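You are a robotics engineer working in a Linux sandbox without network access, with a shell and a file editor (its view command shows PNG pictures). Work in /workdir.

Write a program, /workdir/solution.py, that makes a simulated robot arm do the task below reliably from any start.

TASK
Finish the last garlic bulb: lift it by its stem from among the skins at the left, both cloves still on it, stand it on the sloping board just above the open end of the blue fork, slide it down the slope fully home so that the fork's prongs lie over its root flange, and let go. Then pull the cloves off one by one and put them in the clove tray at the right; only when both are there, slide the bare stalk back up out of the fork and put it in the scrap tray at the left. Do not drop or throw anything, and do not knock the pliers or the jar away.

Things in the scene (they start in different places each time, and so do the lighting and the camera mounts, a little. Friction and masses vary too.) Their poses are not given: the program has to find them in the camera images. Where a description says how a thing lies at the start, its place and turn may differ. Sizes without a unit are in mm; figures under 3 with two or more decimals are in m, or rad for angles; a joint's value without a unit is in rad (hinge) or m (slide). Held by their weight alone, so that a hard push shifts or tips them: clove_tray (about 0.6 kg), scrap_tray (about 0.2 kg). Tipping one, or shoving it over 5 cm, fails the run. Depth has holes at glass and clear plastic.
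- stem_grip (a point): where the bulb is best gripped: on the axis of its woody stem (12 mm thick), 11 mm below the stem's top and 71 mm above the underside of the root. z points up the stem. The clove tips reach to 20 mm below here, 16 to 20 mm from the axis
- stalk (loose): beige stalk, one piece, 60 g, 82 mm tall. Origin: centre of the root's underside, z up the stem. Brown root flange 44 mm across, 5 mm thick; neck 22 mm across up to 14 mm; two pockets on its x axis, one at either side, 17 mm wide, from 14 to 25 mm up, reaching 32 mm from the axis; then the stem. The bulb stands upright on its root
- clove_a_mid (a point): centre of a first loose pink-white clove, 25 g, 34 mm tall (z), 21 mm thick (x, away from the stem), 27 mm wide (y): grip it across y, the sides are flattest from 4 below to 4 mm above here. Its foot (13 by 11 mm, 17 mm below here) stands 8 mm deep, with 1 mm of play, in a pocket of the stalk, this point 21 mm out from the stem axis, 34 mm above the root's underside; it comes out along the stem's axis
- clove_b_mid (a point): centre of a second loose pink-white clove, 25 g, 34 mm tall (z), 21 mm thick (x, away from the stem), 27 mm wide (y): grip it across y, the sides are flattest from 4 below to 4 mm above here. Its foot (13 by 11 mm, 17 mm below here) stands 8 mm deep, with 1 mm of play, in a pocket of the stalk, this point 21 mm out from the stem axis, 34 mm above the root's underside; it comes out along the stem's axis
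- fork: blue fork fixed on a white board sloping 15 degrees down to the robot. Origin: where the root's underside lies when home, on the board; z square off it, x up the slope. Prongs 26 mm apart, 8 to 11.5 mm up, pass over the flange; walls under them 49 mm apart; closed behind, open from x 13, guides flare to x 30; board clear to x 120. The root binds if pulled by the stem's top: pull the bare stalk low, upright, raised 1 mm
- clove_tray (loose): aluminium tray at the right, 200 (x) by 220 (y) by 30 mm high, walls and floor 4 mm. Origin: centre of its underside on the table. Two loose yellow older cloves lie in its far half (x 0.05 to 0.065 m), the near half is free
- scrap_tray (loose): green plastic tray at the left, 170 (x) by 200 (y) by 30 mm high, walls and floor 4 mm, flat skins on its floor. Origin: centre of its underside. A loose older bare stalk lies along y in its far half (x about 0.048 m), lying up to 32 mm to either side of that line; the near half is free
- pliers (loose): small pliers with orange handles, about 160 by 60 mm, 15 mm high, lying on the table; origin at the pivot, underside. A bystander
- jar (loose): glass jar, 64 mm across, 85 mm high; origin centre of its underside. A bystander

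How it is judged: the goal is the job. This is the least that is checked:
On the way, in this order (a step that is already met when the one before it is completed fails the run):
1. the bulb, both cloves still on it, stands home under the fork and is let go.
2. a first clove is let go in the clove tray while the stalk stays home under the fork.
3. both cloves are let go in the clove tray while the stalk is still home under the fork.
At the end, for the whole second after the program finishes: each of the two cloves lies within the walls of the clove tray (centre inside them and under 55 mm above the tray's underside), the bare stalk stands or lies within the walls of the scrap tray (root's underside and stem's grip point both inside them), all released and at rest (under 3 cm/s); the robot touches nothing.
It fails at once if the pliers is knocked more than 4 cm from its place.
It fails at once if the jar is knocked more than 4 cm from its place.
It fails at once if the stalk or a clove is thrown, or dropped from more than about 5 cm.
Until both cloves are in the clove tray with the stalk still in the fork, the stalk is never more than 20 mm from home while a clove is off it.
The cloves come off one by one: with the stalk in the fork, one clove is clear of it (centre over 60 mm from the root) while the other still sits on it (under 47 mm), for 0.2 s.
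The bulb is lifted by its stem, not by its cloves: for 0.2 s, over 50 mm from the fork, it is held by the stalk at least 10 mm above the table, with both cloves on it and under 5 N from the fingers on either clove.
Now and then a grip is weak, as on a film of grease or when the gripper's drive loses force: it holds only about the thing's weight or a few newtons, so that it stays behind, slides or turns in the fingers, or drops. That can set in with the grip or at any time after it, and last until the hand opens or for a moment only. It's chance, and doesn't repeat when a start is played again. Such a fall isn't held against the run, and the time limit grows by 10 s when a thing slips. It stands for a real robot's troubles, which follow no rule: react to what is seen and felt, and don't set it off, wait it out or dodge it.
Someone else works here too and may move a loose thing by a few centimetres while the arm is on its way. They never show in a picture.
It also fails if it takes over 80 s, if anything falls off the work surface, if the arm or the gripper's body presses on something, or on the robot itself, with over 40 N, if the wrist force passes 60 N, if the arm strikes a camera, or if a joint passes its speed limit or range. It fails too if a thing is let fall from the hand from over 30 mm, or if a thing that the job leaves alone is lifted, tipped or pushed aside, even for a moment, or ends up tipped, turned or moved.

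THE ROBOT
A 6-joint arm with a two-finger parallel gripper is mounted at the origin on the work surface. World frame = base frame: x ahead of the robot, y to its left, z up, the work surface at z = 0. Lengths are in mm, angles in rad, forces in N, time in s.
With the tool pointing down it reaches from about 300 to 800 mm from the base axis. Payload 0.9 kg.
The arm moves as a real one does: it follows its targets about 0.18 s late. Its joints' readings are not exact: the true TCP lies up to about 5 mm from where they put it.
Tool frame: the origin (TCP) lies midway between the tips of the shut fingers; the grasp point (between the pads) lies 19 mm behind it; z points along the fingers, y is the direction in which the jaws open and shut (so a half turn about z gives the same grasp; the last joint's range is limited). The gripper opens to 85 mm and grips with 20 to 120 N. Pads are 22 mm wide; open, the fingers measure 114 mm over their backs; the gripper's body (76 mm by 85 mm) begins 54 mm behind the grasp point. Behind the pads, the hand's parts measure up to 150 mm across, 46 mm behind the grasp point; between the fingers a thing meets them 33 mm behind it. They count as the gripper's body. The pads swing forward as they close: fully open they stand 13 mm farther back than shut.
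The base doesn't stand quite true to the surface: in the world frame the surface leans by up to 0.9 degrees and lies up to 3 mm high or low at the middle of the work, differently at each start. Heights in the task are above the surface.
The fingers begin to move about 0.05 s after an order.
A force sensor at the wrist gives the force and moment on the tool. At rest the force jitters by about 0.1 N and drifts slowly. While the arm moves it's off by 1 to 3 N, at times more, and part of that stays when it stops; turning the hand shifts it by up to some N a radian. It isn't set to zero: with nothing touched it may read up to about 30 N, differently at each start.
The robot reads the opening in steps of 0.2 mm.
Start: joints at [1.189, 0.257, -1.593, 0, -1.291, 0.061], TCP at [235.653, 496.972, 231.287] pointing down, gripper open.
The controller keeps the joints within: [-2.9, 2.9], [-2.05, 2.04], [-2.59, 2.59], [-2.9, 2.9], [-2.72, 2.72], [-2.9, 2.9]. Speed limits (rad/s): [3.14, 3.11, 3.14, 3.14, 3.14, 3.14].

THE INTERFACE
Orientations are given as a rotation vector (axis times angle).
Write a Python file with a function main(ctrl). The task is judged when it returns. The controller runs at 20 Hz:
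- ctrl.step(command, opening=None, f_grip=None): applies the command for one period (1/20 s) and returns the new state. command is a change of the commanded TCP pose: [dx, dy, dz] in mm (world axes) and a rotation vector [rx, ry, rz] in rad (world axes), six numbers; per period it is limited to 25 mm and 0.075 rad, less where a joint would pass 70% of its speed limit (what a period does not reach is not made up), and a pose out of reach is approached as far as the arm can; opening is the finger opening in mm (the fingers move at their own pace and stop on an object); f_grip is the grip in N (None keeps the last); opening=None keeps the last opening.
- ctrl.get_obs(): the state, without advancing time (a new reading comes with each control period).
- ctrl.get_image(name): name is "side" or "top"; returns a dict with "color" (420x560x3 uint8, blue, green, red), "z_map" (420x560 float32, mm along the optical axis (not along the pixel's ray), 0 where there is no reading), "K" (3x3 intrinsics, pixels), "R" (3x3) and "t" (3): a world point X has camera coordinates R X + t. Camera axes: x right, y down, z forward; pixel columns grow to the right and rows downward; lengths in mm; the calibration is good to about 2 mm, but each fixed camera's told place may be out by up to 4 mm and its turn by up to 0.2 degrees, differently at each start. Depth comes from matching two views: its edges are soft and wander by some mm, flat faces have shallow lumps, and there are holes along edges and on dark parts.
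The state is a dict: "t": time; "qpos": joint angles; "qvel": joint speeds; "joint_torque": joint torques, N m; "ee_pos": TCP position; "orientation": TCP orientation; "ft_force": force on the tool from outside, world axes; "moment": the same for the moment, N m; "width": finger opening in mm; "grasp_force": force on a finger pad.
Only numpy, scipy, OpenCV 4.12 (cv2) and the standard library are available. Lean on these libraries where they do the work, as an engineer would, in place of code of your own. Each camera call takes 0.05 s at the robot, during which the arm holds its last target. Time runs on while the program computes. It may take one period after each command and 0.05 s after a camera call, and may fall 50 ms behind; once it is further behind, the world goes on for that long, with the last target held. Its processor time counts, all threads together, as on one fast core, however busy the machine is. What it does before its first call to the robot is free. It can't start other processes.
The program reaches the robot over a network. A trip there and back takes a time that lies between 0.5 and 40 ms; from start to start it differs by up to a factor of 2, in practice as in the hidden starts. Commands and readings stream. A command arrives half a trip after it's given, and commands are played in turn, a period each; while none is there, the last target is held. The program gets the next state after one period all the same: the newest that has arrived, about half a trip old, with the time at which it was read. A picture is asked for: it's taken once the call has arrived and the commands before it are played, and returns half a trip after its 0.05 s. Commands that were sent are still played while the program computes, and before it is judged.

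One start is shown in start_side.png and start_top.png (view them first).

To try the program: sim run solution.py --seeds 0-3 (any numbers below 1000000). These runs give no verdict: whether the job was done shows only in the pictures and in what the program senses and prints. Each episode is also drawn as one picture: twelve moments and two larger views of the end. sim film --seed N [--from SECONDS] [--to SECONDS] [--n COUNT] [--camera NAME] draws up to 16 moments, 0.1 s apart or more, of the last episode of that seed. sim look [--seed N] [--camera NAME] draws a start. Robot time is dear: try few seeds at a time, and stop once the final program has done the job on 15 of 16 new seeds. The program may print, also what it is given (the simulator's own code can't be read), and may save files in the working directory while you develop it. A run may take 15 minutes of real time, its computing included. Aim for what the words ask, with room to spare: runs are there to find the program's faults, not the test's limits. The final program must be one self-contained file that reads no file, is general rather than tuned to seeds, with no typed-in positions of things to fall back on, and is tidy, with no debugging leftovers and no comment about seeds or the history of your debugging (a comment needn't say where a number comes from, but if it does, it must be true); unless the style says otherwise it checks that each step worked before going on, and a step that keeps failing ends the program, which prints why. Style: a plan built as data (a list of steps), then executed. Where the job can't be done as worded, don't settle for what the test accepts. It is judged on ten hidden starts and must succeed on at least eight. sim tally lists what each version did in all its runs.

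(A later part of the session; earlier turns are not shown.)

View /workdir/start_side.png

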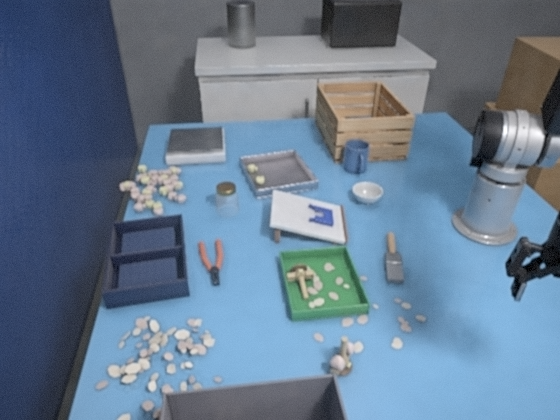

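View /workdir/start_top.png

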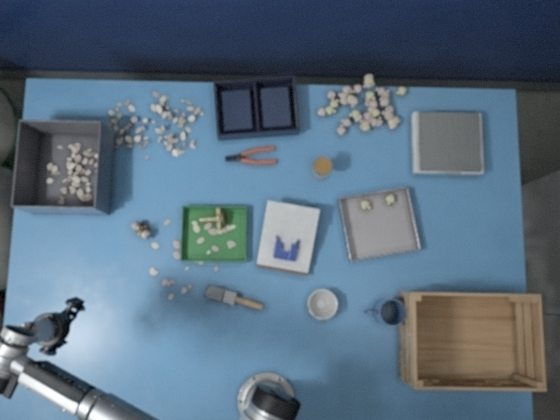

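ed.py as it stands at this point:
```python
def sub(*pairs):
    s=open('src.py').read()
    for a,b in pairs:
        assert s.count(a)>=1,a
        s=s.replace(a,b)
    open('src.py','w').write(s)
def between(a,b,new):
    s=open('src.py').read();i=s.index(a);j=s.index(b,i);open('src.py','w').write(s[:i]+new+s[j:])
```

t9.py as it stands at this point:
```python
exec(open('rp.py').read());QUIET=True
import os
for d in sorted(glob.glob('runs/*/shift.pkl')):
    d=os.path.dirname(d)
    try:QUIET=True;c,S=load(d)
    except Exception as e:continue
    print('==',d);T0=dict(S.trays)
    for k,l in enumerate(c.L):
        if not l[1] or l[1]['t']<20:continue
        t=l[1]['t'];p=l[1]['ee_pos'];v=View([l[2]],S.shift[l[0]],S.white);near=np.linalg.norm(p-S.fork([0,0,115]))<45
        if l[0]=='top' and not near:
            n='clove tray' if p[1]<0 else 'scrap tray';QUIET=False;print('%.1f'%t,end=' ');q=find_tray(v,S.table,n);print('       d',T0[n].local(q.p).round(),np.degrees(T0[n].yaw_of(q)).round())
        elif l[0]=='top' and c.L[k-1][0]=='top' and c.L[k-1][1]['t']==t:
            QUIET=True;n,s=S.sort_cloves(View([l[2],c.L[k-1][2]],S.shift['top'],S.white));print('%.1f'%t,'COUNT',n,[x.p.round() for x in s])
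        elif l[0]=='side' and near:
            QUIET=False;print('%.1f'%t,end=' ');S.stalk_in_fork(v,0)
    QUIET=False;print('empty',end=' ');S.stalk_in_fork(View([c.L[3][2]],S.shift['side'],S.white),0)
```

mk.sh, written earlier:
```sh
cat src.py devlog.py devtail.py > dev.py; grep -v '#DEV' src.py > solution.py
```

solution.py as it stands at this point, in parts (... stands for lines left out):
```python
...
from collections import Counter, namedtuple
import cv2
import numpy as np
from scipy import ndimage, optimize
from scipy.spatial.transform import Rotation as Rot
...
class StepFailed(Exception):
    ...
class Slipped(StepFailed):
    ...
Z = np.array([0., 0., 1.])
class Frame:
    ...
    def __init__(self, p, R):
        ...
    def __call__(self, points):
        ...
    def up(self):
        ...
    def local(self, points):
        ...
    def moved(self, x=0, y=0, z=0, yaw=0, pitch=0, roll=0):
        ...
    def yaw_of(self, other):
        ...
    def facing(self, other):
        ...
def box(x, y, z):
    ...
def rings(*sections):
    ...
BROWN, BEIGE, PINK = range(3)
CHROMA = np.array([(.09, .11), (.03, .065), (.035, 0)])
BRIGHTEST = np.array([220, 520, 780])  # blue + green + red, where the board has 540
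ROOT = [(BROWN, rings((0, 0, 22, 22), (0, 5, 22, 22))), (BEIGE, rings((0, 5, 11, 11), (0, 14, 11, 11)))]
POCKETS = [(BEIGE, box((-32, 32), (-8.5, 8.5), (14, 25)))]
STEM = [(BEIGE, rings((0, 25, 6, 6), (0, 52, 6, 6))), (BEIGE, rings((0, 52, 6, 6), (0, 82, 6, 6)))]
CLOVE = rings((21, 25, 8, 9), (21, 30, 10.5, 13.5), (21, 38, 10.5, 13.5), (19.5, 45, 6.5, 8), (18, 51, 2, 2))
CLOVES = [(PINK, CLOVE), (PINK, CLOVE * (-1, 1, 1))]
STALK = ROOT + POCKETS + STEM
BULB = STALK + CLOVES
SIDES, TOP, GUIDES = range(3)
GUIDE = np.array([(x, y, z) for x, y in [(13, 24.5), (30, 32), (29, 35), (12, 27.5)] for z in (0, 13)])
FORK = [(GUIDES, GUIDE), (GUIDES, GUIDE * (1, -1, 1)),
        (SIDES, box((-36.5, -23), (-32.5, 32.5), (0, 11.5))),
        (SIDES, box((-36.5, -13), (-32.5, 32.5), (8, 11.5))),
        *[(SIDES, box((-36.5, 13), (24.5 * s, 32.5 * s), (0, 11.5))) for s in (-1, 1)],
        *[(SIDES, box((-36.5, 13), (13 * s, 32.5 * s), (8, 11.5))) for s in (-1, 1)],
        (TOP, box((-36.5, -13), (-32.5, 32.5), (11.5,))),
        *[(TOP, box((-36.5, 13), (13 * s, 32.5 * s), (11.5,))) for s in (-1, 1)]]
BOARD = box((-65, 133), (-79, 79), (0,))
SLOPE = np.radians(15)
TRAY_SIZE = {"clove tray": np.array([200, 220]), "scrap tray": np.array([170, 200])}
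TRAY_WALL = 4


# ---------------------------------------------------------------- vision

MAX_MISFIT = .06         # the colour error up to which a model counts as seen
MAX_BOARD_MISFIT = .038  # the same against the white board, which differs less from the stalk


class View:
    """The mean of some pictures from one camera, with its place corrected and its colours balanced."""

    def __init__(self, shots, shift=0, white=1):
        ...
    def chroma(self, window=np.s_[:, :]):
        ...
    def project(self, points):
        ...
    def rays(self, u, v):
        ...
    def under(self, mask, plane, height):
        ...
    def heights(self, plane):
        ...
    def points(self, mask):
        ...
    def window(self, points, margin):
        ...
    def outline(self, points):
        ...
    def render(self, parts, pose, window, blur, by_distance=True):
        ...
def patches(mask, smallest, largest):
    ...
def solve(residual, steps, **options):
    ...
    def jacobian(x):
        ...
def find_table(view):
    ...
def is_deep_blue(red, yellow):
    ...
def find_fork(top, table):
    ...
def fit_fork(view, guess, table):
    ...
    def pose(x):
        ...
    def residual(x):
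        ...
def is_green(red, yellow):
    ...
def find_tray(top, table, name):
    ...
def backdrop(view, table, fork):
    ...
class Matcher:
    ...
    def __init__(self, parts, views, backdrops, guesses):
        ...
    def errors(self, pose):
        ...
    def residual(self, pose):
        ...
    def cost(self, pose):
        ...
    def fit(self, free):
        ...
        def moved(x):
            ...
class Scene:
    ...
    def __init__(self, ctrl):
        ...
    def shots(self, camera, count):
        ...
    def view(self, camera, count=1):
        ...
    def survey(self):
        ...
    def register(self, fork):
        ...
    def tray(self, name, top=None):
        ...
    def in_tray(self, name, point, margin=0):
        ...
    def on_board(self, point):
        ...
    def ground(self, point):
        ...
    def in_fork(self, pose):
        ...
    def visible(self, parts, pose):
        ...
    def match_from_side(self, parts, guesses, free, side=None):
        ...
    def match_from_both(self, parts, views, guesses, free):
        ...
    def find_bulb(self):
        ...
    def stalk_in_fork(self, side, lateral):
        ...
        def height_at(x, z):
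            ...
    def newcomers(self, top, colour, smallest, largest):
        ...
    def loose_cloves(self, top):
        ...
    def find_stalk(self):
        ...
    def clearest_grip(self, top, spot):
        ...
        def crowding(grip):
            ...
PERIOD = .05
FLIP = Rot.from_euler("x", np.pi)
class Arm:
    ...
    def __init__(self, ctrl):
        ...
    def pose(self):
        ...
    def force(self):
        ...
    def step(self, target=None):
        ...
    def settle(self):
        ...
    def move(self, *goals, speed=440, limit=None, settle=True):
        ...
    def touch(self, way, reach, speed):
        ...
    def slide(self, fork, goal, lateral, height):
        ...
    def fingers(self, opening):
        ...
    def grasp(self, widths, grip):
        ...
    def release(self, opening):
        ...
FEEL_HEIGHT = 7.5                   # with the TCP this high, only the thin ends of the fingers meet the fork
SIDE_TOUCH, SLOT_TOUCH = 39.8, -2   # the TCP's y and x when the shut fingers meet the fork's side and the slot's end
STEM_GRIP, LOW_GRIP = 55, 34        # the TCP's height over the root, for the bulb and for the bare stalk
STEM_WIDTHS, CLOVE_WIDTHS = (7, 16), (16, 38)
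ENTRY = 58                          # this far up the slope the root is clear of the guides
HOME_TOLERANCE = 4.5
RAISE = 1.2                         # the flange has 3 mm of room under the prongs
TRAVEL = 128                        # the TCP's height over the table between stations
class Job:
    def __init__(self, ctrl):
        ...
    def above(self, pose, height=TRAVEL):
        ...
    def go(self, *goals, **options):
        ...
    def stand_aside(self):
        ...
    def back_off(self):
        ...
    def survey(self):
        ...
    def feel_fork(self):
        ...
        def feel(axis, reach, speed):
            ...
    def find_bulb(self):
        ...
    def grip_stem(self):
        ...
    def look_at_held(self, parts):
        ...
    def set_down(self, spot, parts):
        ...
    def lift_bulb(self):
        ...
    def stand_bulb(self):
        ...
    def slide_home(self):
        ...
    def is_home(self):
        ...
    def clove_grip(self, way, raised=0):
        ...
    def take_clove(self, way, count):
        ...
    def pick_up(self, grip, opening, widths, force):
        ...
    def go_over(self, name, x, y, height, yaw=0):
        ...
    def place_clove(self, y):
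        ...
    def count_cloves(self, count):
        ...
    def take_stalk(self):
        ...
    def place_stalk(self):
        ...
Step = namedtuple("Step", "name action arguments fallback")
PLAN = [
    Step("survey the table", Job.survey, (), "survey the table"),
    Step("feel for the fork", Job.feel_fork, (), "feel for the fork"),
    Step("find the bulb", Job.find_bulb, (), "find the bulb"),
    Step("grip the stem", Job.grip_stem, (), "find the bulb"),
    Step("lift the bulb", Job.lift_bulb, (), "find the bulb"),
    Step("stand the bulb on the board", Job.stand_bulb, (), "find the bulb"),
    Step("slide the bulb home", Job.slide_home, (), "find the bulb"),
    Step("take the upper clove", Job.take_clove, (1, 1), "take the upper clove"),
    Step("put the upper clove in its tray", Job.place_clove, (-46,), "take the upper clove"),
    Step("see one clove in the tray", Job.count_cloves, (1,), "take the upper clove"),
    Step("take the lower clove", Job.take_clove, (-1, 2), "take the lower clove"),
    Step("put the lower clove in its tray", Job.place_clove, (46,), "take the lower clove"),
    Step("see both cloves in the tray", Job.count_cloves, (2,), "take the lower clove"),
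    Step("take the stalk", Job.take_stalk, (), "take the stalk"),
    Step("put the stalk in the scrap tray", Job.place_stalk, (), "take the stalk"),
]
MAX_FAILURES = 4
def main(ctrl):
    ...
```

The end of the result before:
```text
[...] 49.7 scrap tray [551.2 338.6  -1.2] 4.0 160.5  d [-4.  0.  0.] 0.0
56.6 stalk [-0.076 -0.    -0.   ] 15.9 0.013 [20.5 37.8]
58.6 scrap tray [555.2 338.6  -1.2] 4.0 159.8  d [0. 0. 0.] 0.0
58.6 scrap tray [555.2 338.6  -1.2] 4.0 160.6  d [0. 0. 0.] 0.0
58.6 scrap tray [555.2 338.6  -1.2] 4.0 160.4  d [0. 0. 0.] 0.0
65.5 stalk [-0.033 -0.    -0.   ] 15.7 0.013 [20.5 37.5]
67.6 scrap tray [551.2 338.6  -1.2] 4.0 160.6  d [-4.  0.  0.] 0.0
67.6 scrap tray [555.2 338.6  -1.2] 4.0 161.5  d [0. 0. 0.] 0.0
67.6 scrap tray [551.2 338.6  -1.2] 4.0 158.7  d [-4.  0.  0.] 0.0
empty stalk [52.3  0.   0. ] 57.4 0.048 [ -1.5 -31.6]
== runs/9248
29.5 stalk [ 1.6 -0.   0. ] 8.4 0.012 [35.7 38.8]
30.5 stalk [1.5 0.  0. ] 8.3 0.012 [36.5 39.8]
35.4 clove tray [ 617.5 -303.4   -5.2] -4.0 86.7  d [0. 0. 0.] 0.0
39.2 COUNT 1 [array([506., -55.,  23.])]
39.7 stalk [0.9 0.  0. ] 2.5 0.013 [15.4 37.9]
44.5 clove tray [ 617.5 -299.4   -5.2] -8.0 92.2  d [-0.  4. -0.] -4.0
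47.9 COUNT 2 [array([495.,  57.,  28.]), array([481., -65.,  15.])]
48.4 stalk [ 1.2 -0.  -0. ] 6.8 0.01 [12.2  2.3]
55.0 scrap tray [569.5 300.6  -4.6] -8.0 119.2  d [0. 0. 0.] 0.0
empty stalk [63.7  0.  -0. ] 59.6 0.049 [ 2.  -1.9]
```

```bash
cd /workdir; python3 - <<'E'
from ed import *
sub(("        mask = mask & (cv2.GaussianBlur(gain, (0, 0), 1.5) > 5) & ~(top.heights(self.table) > 130)\n",
"        arm = cv2.dilate(np.uint8(top.heights(self.table) > 140), np.ones((19, 19))) > 0\n        mask = mask & (cv2.GaussianBlur(gain, (0, 0), 1.5) > 5) & ~arm\n"),
("MAX_BOARD_MISFIT = .038","MAX_BOARD_MISFIT = .034"),("height_at(way) > 25","height_at(way) > 26"),
('log("pink", patch.sum(), spot.p, height, on_stalk, on_rim, beside_yellow)  #DEV','on_stalk or log("pink", patch.sum(), spot.p, height, on_rim, beside_yellow)  #DEV'))
E
python3 t9.py | grep "COUNT"; sh mk.sh; sim run dev.py --seeds 15,4,12,19,20,23 2>&1 | grep -v "^    [0-9.]* \(release\|grasp\)"
```

```text
46.6 COUNT 1 []
55.8 COUNT 2 []
33.6 COUNT 1 []
42.2 COUNT 2 [array([704., 105.,  -4.])]
33.8 COUNT 1 []
43.2 COUNT 2 []
32.1 COUNT 1 []
41.0 COUNT 2 []
36.4 COUNT 1 []
39.2 COUNT 1 []
47.9 COUNT 2 []
seed 15: ran (57.19 s, 0.67 s of it while the program computed)
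  peaks (forces smoothed over 0.04 s; joint_speed as a share of its limit): {'wrist_N': 27.36, 'joint_speed': 0.6}
  printed:
    0.0 fork [472.8 -14.2  35.1] 12.7 36.5 [-1.6 -1.5 -3.5] 12.7
    10.7 calib [-0.8 -3.4 -4.6] [-0.5 -1.8 -0.8] [-1.9 -2.4 -2.3]
    10.7 clove tray [ 543.2 -389.3  -10.9] 12.0 158.1
    10.7 scrap tray [555.2 338.6  -1.2] 4.0 158.8
    10.7 cand [376.8 378.2  -2. ] [-0.8 -2.4 -1.2] 128.4 0.024
    13.8 relook [-0.1 -0.6 -0. ] 0.5 0.026
    18.6 held 0.3 -0.6 0.2 0.017 58.5
    20.4 set down True [1.  0.1 0.2]
    23.8 slide 67 -4.7 -0.3 0.6 [6.6 0.9 1.2]
    25.1 stalk [-0.3 -0.3 -0. ] 12.9 0.013 [36.9 37. ]
    26.1 stalk [-0.3 -0.3 -0. ] 15.1 0.013 [37.1 34.8]
    31.3 clove tray [ 547.2 -385.3  -10.8] 12.0 99.6
    35.5 pink 38 [ 509.3 -445.6   -7.6] 23.0 False False
    35.9 stalk [-0.6 -0.3 -0. ] 11.7 0.013 [ 9.7 38.2]
    40.8 clove tray [ 543.2 -389.3  -10.9] 12.0 102.0
    44.6 pink 38 [ 509.3 -445.6   -7.6] 23.3 False False
    44.6 pink 35 [ 492.6 -353.3   -6.4] 30.3 False False
    45.1 stalk [-1.  -0.3 -0. ] 10.5 0.013 [15.7  5.5]
    49.4 slide 52 49.5 -0.3 0.007 [-0.2 -0.8 -0.7]
    52.0 scrap tray [555.2 338.6  -1.2] 4.0 109.9
    52.0 held -0.8 0.8 -0.2 0.016 58.4
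    54.5 set down True [ 0.3  0.4 -0.2]
    55.8 final [-1.4  0.3 -0. ] 0.015
    55.8 s: done
    runs/6039
seed 4: ran (54.73 s, 0.68 s of it while the program computed)
  peaks (forces smoothed over 0.04 s; joint_speed as a share of its limit): {'wrist_N': 33.79, 'joint_speed': 0.46}
  printed:
    0.0 fork [446.6 -48.9  35.9] 14.3 36.0 [8.8 4.4 1.6] 12.6
    10.5 calib [0.1 1.3 1.4] [-6.8 -4.9 -2.3] [-3.7 -0.9  0.5]
    10.5 clove tray [ 544.  -320.7    1.3] 4.0 168.4
    10.5 scrap tray [500.  327.3  -0.5] 4.0 162.2
    10.5 cand [514.5 161.7   1. ] [-3.2 -2.1  1.1] -7.6 0.035
    13.0 relook [-0.4 -1.7  0. ] 0.6 0.035
    16.8 held 1.4 1.3 -2.2 0.022 58.4
    18.9 set down True [ 0.6  0.1 -0.5]
    22.4 slide 68 -5.2 -0.5 0.6 [6.2 0.8 0.7]
    23.7 stalk [ 0.2 -0.5 -0. ] 17.2 0.018 [33.  37.2]
    24.7 stalk [ 0.4 -0.5  0. ] 17.8 0.018 [34.9 37.6]
    29.5 clove tray [ 544.  -320.7    1.3] 4.0 93.1
    33.4 pink 73 [ 500.8 -371.2    5.9] 26.1 False False
    33.9 stalk [-2.2 -0.5 -0. ] 21.3 0.021 [17.5 38.7]
    38.4 clove tray [ 544.  -316.7    1.3] 0.0 103.1
    42.0 pink 72 [ 500.6 -371.7    5.9] 24.4 False False
    42.0 pink 61 [ 495.6 -279.7    5.7] 29.0 False False
    42.5 stalk [-1.7 -0.5  0. ] 21.2 0.019 [19.3 13. ]
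    46.9 slide 53 49.2 -0.5 0.009 [ 0.   0.4 -0.6]
    49.6 scrap tray [500.  327.3  -0.5] 4.0 118.5
    49.6 held -1.8 3.2 -3.4 0.033 58.4
    52.0 set down True [0.2 0.4 0.2]
    53.3 final [-3.2 -3.1 -0. ] 0.024
    53.3 s: done
    runs/11861
seed 12: ran (56.66 s, 0.66 s of it while the program computed)
  peaks (forces smoothed over 0.04 s; joint_speed as a share of its limit): {'wrist_N': 27.15, 'joint_speed': 0.5}
  printed:
    0.0 fork [497.2  30.   38.2] -1.5 35.2 [3.3 2.3 1.9] -1.8
    11.5 calib [-4.  -3.4 -4.7] [-6.7 -5.6 -7.4] [-6.7 -4.6 -4.4]
    11.5 clove tray [ 580.  -325.4    1.2] -8.0 170.8
    11.5 scrap tray [596.  266.6  -1.8] 4.0 160.2
    11.5 cand [370.5 318.3  -4.4] [-0.6  0.3  0.3] 142.0 0.022
    14.0 relook [ 0.4 -0.7 -0. ] 0.5 0.023
    18.4 held 2.7 -2.6 0.3 0.015 58.5
    20.2 set down True [0.9 0.3 0.6]
    23.9 slide 71 -7.1 0.2 0.6 [ 6.2 -0.4  0.7]
    25.2 stalk [-0.4  0.2 -0. ] 0.002 0.013 [37.9 33.4]
    26.1 stalk [-0.5  0.2 -0. ] 0.7 0.013 [39.7 32.1]
    31.2 clove tray [ 580.  -325.4    1.2] -8.0 93.4
    35.3 pink 64 [ 528.6 -366.9    4.8] 20.1 False False
    35.8 stalk [-0.5  0.2 -0. ] 0.4 0.014 [16.3 35.5]
    40.7 clove tray [ 580.  -329.4    1.2] -8.0 98.8
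    44.5 pink 77 [ 539.9 -274.8    4.4] 24.5 False False
    44.5 pink 63 [ 528.7 -367.1    4.8] 23.4 False False
    45.0 stalk [-0.2  0.2 -0. ] 2.3 0.014 [20.6  9.9]
    49.2 slide 50 49.1 0.2 -0.005 [-0.3  0.5 -0.2]
    51.5 scrap tray [596.  266.6  -1.8] 4.0 101.2
    51.5 held -3.5 2.3 1.4 0.019 58.4
    54.0 set down True [-0.1  0.8 -0.1]
    55.3 final [-5.1  0.1  0. ] 0.015
    55.3 s: done
    runs/23492
seed 19: ran (55.88 s, 0.62 s of it while the program computed)
  peaks (forces smoothed over 0.04 s; joint_speed as a share of its limit): {'wrist_N': 37.16, 'joint_speed': 0.56}
  printed:
    0.0 fork [422.    2.3  32.9] 4.6 36.5 [ 0.8 -9.4 -0.7] 2.9
    10.4 calib [-5.4 -5.1 -0.7] [-7.   4.2 -0.2] [-6.1  0.1  1.2]
    10.4 clove tray [ 526.6 -291.1   -6.1] 12.0 156.1
    10.4 scrap tray [602.6 232.9  -0.7] -8.0 158.2
    10.4 cand [455.9 395.9  -2.5] [ 1.   0.8 -2. ] 127.6 0.026
    13.2 relook [ 0.  -0.1 -0. ] 0.2 0.023
    17.8 held 0.8 1.1 1.8 0.015 58.5
    19.6 set down True [0.9 0.2 0.1]
    23.1 slide 68 -5.4 -0.067 0.6 [6.2 1.1 1.9]
    24.3 stalk [-1.3 -0.1  0. ] 0.6 0.013 [40.5 35. ]
    25.3 stalk [-1.  -0.1  0. ] 1.2 0.013 [35.8 35. ]
    30.2 clove tray [ 526.6 -295.1   -6.1] 12.0 91.6
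    34.0 pink 55 [ 495.6 -348.    -2.9] 22.6 False False
    34.5 stalk [ 0.1 -0.1  0. ] -0.3 0.012 [13.5 36.6]
    39.4 clove tray [ 526.6 -291.1   -6.1] 12.0 108.7
    43.0 pink 15 [540.3 -56.9  64.7] -3.3 False False
    43.0 pink 59 [ 494.4 -348.5   -2.9] 22.5 False False
    43.0 pink 73 [ 470.5 -263.7   -2.3] 22.4 False False
    43.4 stalk [-0.2 -0.1  0. ] 7.0 0.011 [19.3 10.9]
    47.6 slide 50 49.3 -0.5 -0.003 [-0.1  0.5 -0.4]
    50.0 scrap tray [602.6 232.9  -0.7] -8.0 110.2
    50.0 held 25.7 -38.9 -11.8 0.045 58.4
    53.4 set down False False
    54.5 final [-0.3 -0.2 -0. ] 0.025
    54.5 s: done
    runs/23961
seed 20: ran (53.78 s, 0.59 s of it while the program computed)
  peaks (forces smoothed over 0.04 s; joint_speed as a share of its limit): {'wrist_N': 31.18, 'joint_speed': 0.41}
  printed:
    0.0 fork [468.5   9.9  36.9] 10.5 35.4 [ 5.3 -0.8 -2.1] 10.5
    10.5 calib [-1.7  3.6 -3.6] [-7.4  3.4 -3. ] [-4.5  4.3 -2.1]
    10.5 clove tray [ 614.3 -242.3    2.3] -8.0 162.1
    10.5 scrap tray [610.3 333.6  -5. ] -4.0 161.7
    10.5 cand [508.1 186.9  -5.4] [-1.7 -2.1 -1.4] -12.9 0.032
    12.7 relook [-1.4 -0.3  0. ] -3.5 0.035
    16.4 held -1.4 -0.4 1.1 0.017 58.4
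    18.2 set down True [ 0.4  0.2 -0.2]
    21.7 slide 67 -4.7 -0.083 0.6 [6.1 1.3 0.9]
    22.9 stalk [-0.9 -0.1 -0. ] 12.2 0.017 [35.7 38.6]
    23.8 stalk [-1.  -0.1 -0. ] 11.4 0.018 [36.2 39.6]
    28.6 clove tray [ 614.3 -246.3    2.3] -8.0 96.0
    32.4 pink 12 [784.  -73.1   1.5] 64.1 False True
    32.4 pink 71 [ 566.2 -284.6    6.4] 22.9 False False
    32.8 stalk [-2.4 -0.1 -0. ] 15.5 0.019 [16.7 41. ]
    37.4 clove tray [ 614.3 -238.3    2.2] -8.0 110.9
    41.1 pink 25 [622.5 338.5  -1. ] 7.9 False True
    41.1 pink 99 [ 576.3 -194.4    5.4] 23.6 False False
    41.1 pink 69 [ 565.9 -284.     6.4] 20.3 False False
    41.5 stalk [-1.6 -0.1  0. ] 18.4 0.017 [20.5 12.2]
    45.9 slide 53 49.6 -0.087 0.008 [ 0.1  0.1 -0.8]
    48.6 scrap tray [610.3 329.6  -5. ] 0.0 113.7
    48.6 held -0.2 1.1 -5.8 0.018 58.4
    51.0 set down True [0.1 0.5 0. ]
    52.4 final [-2.2  0.3  0. ] 0.018
    52.4 s: done
    runs/32736
seed 23: ran (56.72 s, 0.61 s of it while the program computed)
  peaks (forces smoothed over 0.04 s; joint_speed as a share of its limit): {'wrist_N': 33.86, 'joint_speed': 0.44}
  printed:
    0.0 fork [ 458.7 -118.6   33.1] -4.0 36.9 [4.4 6.6 8.5] -4.5
    10.8 calib [-2.4  4.   3.4] [-4.8 -2.5 -6. ] [-3.8  0.5 -0.3]
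    10.8 clove tray [ 485.6 -385.9    2. ] 4.0 176.4
    10.8 scrap tray [557.6 226.   -2.9] 12.0 157.2
    10.8 cand [348.8 344.3   2.8] [0.7 1.2 7.5] 156.8 0.023
    13.7 relook [-0.4 -0.5  0. ] -1.7 0.023
    18.9 held 0.4 -1.8 1.3 0.014 58.4
    20.9 set down True [ 0.7 -0.3 -1.4]
    24.3 slide 66 -4.0 -0.1 0.6 [6.5 1.6 0.3]
    25.6 stalk [ 0.3 -0.1 -0. ] -0.2 0.014 [33.1 35.3]
    26.6 stalk [ 0.3 -0.1  0. ] -0.02 0.014 [31.9 34.3]
    31.4 clove tray [ 485.6 -385.9    2. ] 4.0 106.9
    35.4 pink 40 [746.5  66.9  -0.8] 15.8 False False
    35.4 pink 76 [ 442.6 -438.2    6.3] 16.0 False False
    35.8 stalk [ 0.4 -0.1 -0. ] -7.3 0.014 [ 9.8 34.8]
    40.4 clove tray [ 485.6 -385.9    2. ] 4.0 124.4
    44.0 pink 84 [ 444.2 -437.8    6.3] 19.6 False False
    44.0 pink 72 [ 434.3 -346.2    5.5] 20.9 False False
    44.5 stalk [-0.  -0.1 -0. ] 0.005 0.014 [18.7 16.4]
    48.7 slide 50 49.0 -0.1 0.002 [-0.  -0.1 -0.4]
    51.3 scrap tray [557.6 226.   -2.9] 8.0 98.5
    51.3 held 1.7 3.7 -11.1 0.018 58.4
    53.9 set down False [0.2 0.4 4.5]
    55.3 final [-5.9 -2.3  0. ] 0.011
    55.3 s: done
    runs/27291
seed 4 drawn, picture: /workdir/pics/film_47_4.png
seed 12 drawn, picture: /workdir/pics/film_47_12.png
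seed 15 drawn, picture: /workdir/pics/film_47_15.png
seed 19 drawn, picture: /workdir/pics/film_47_19.png
seed 20 drawn, picture: /workdir/pics/film_47_20.png
seed 23 drawn, picture: /workdir/pics/film_47_23.png
6 run
```

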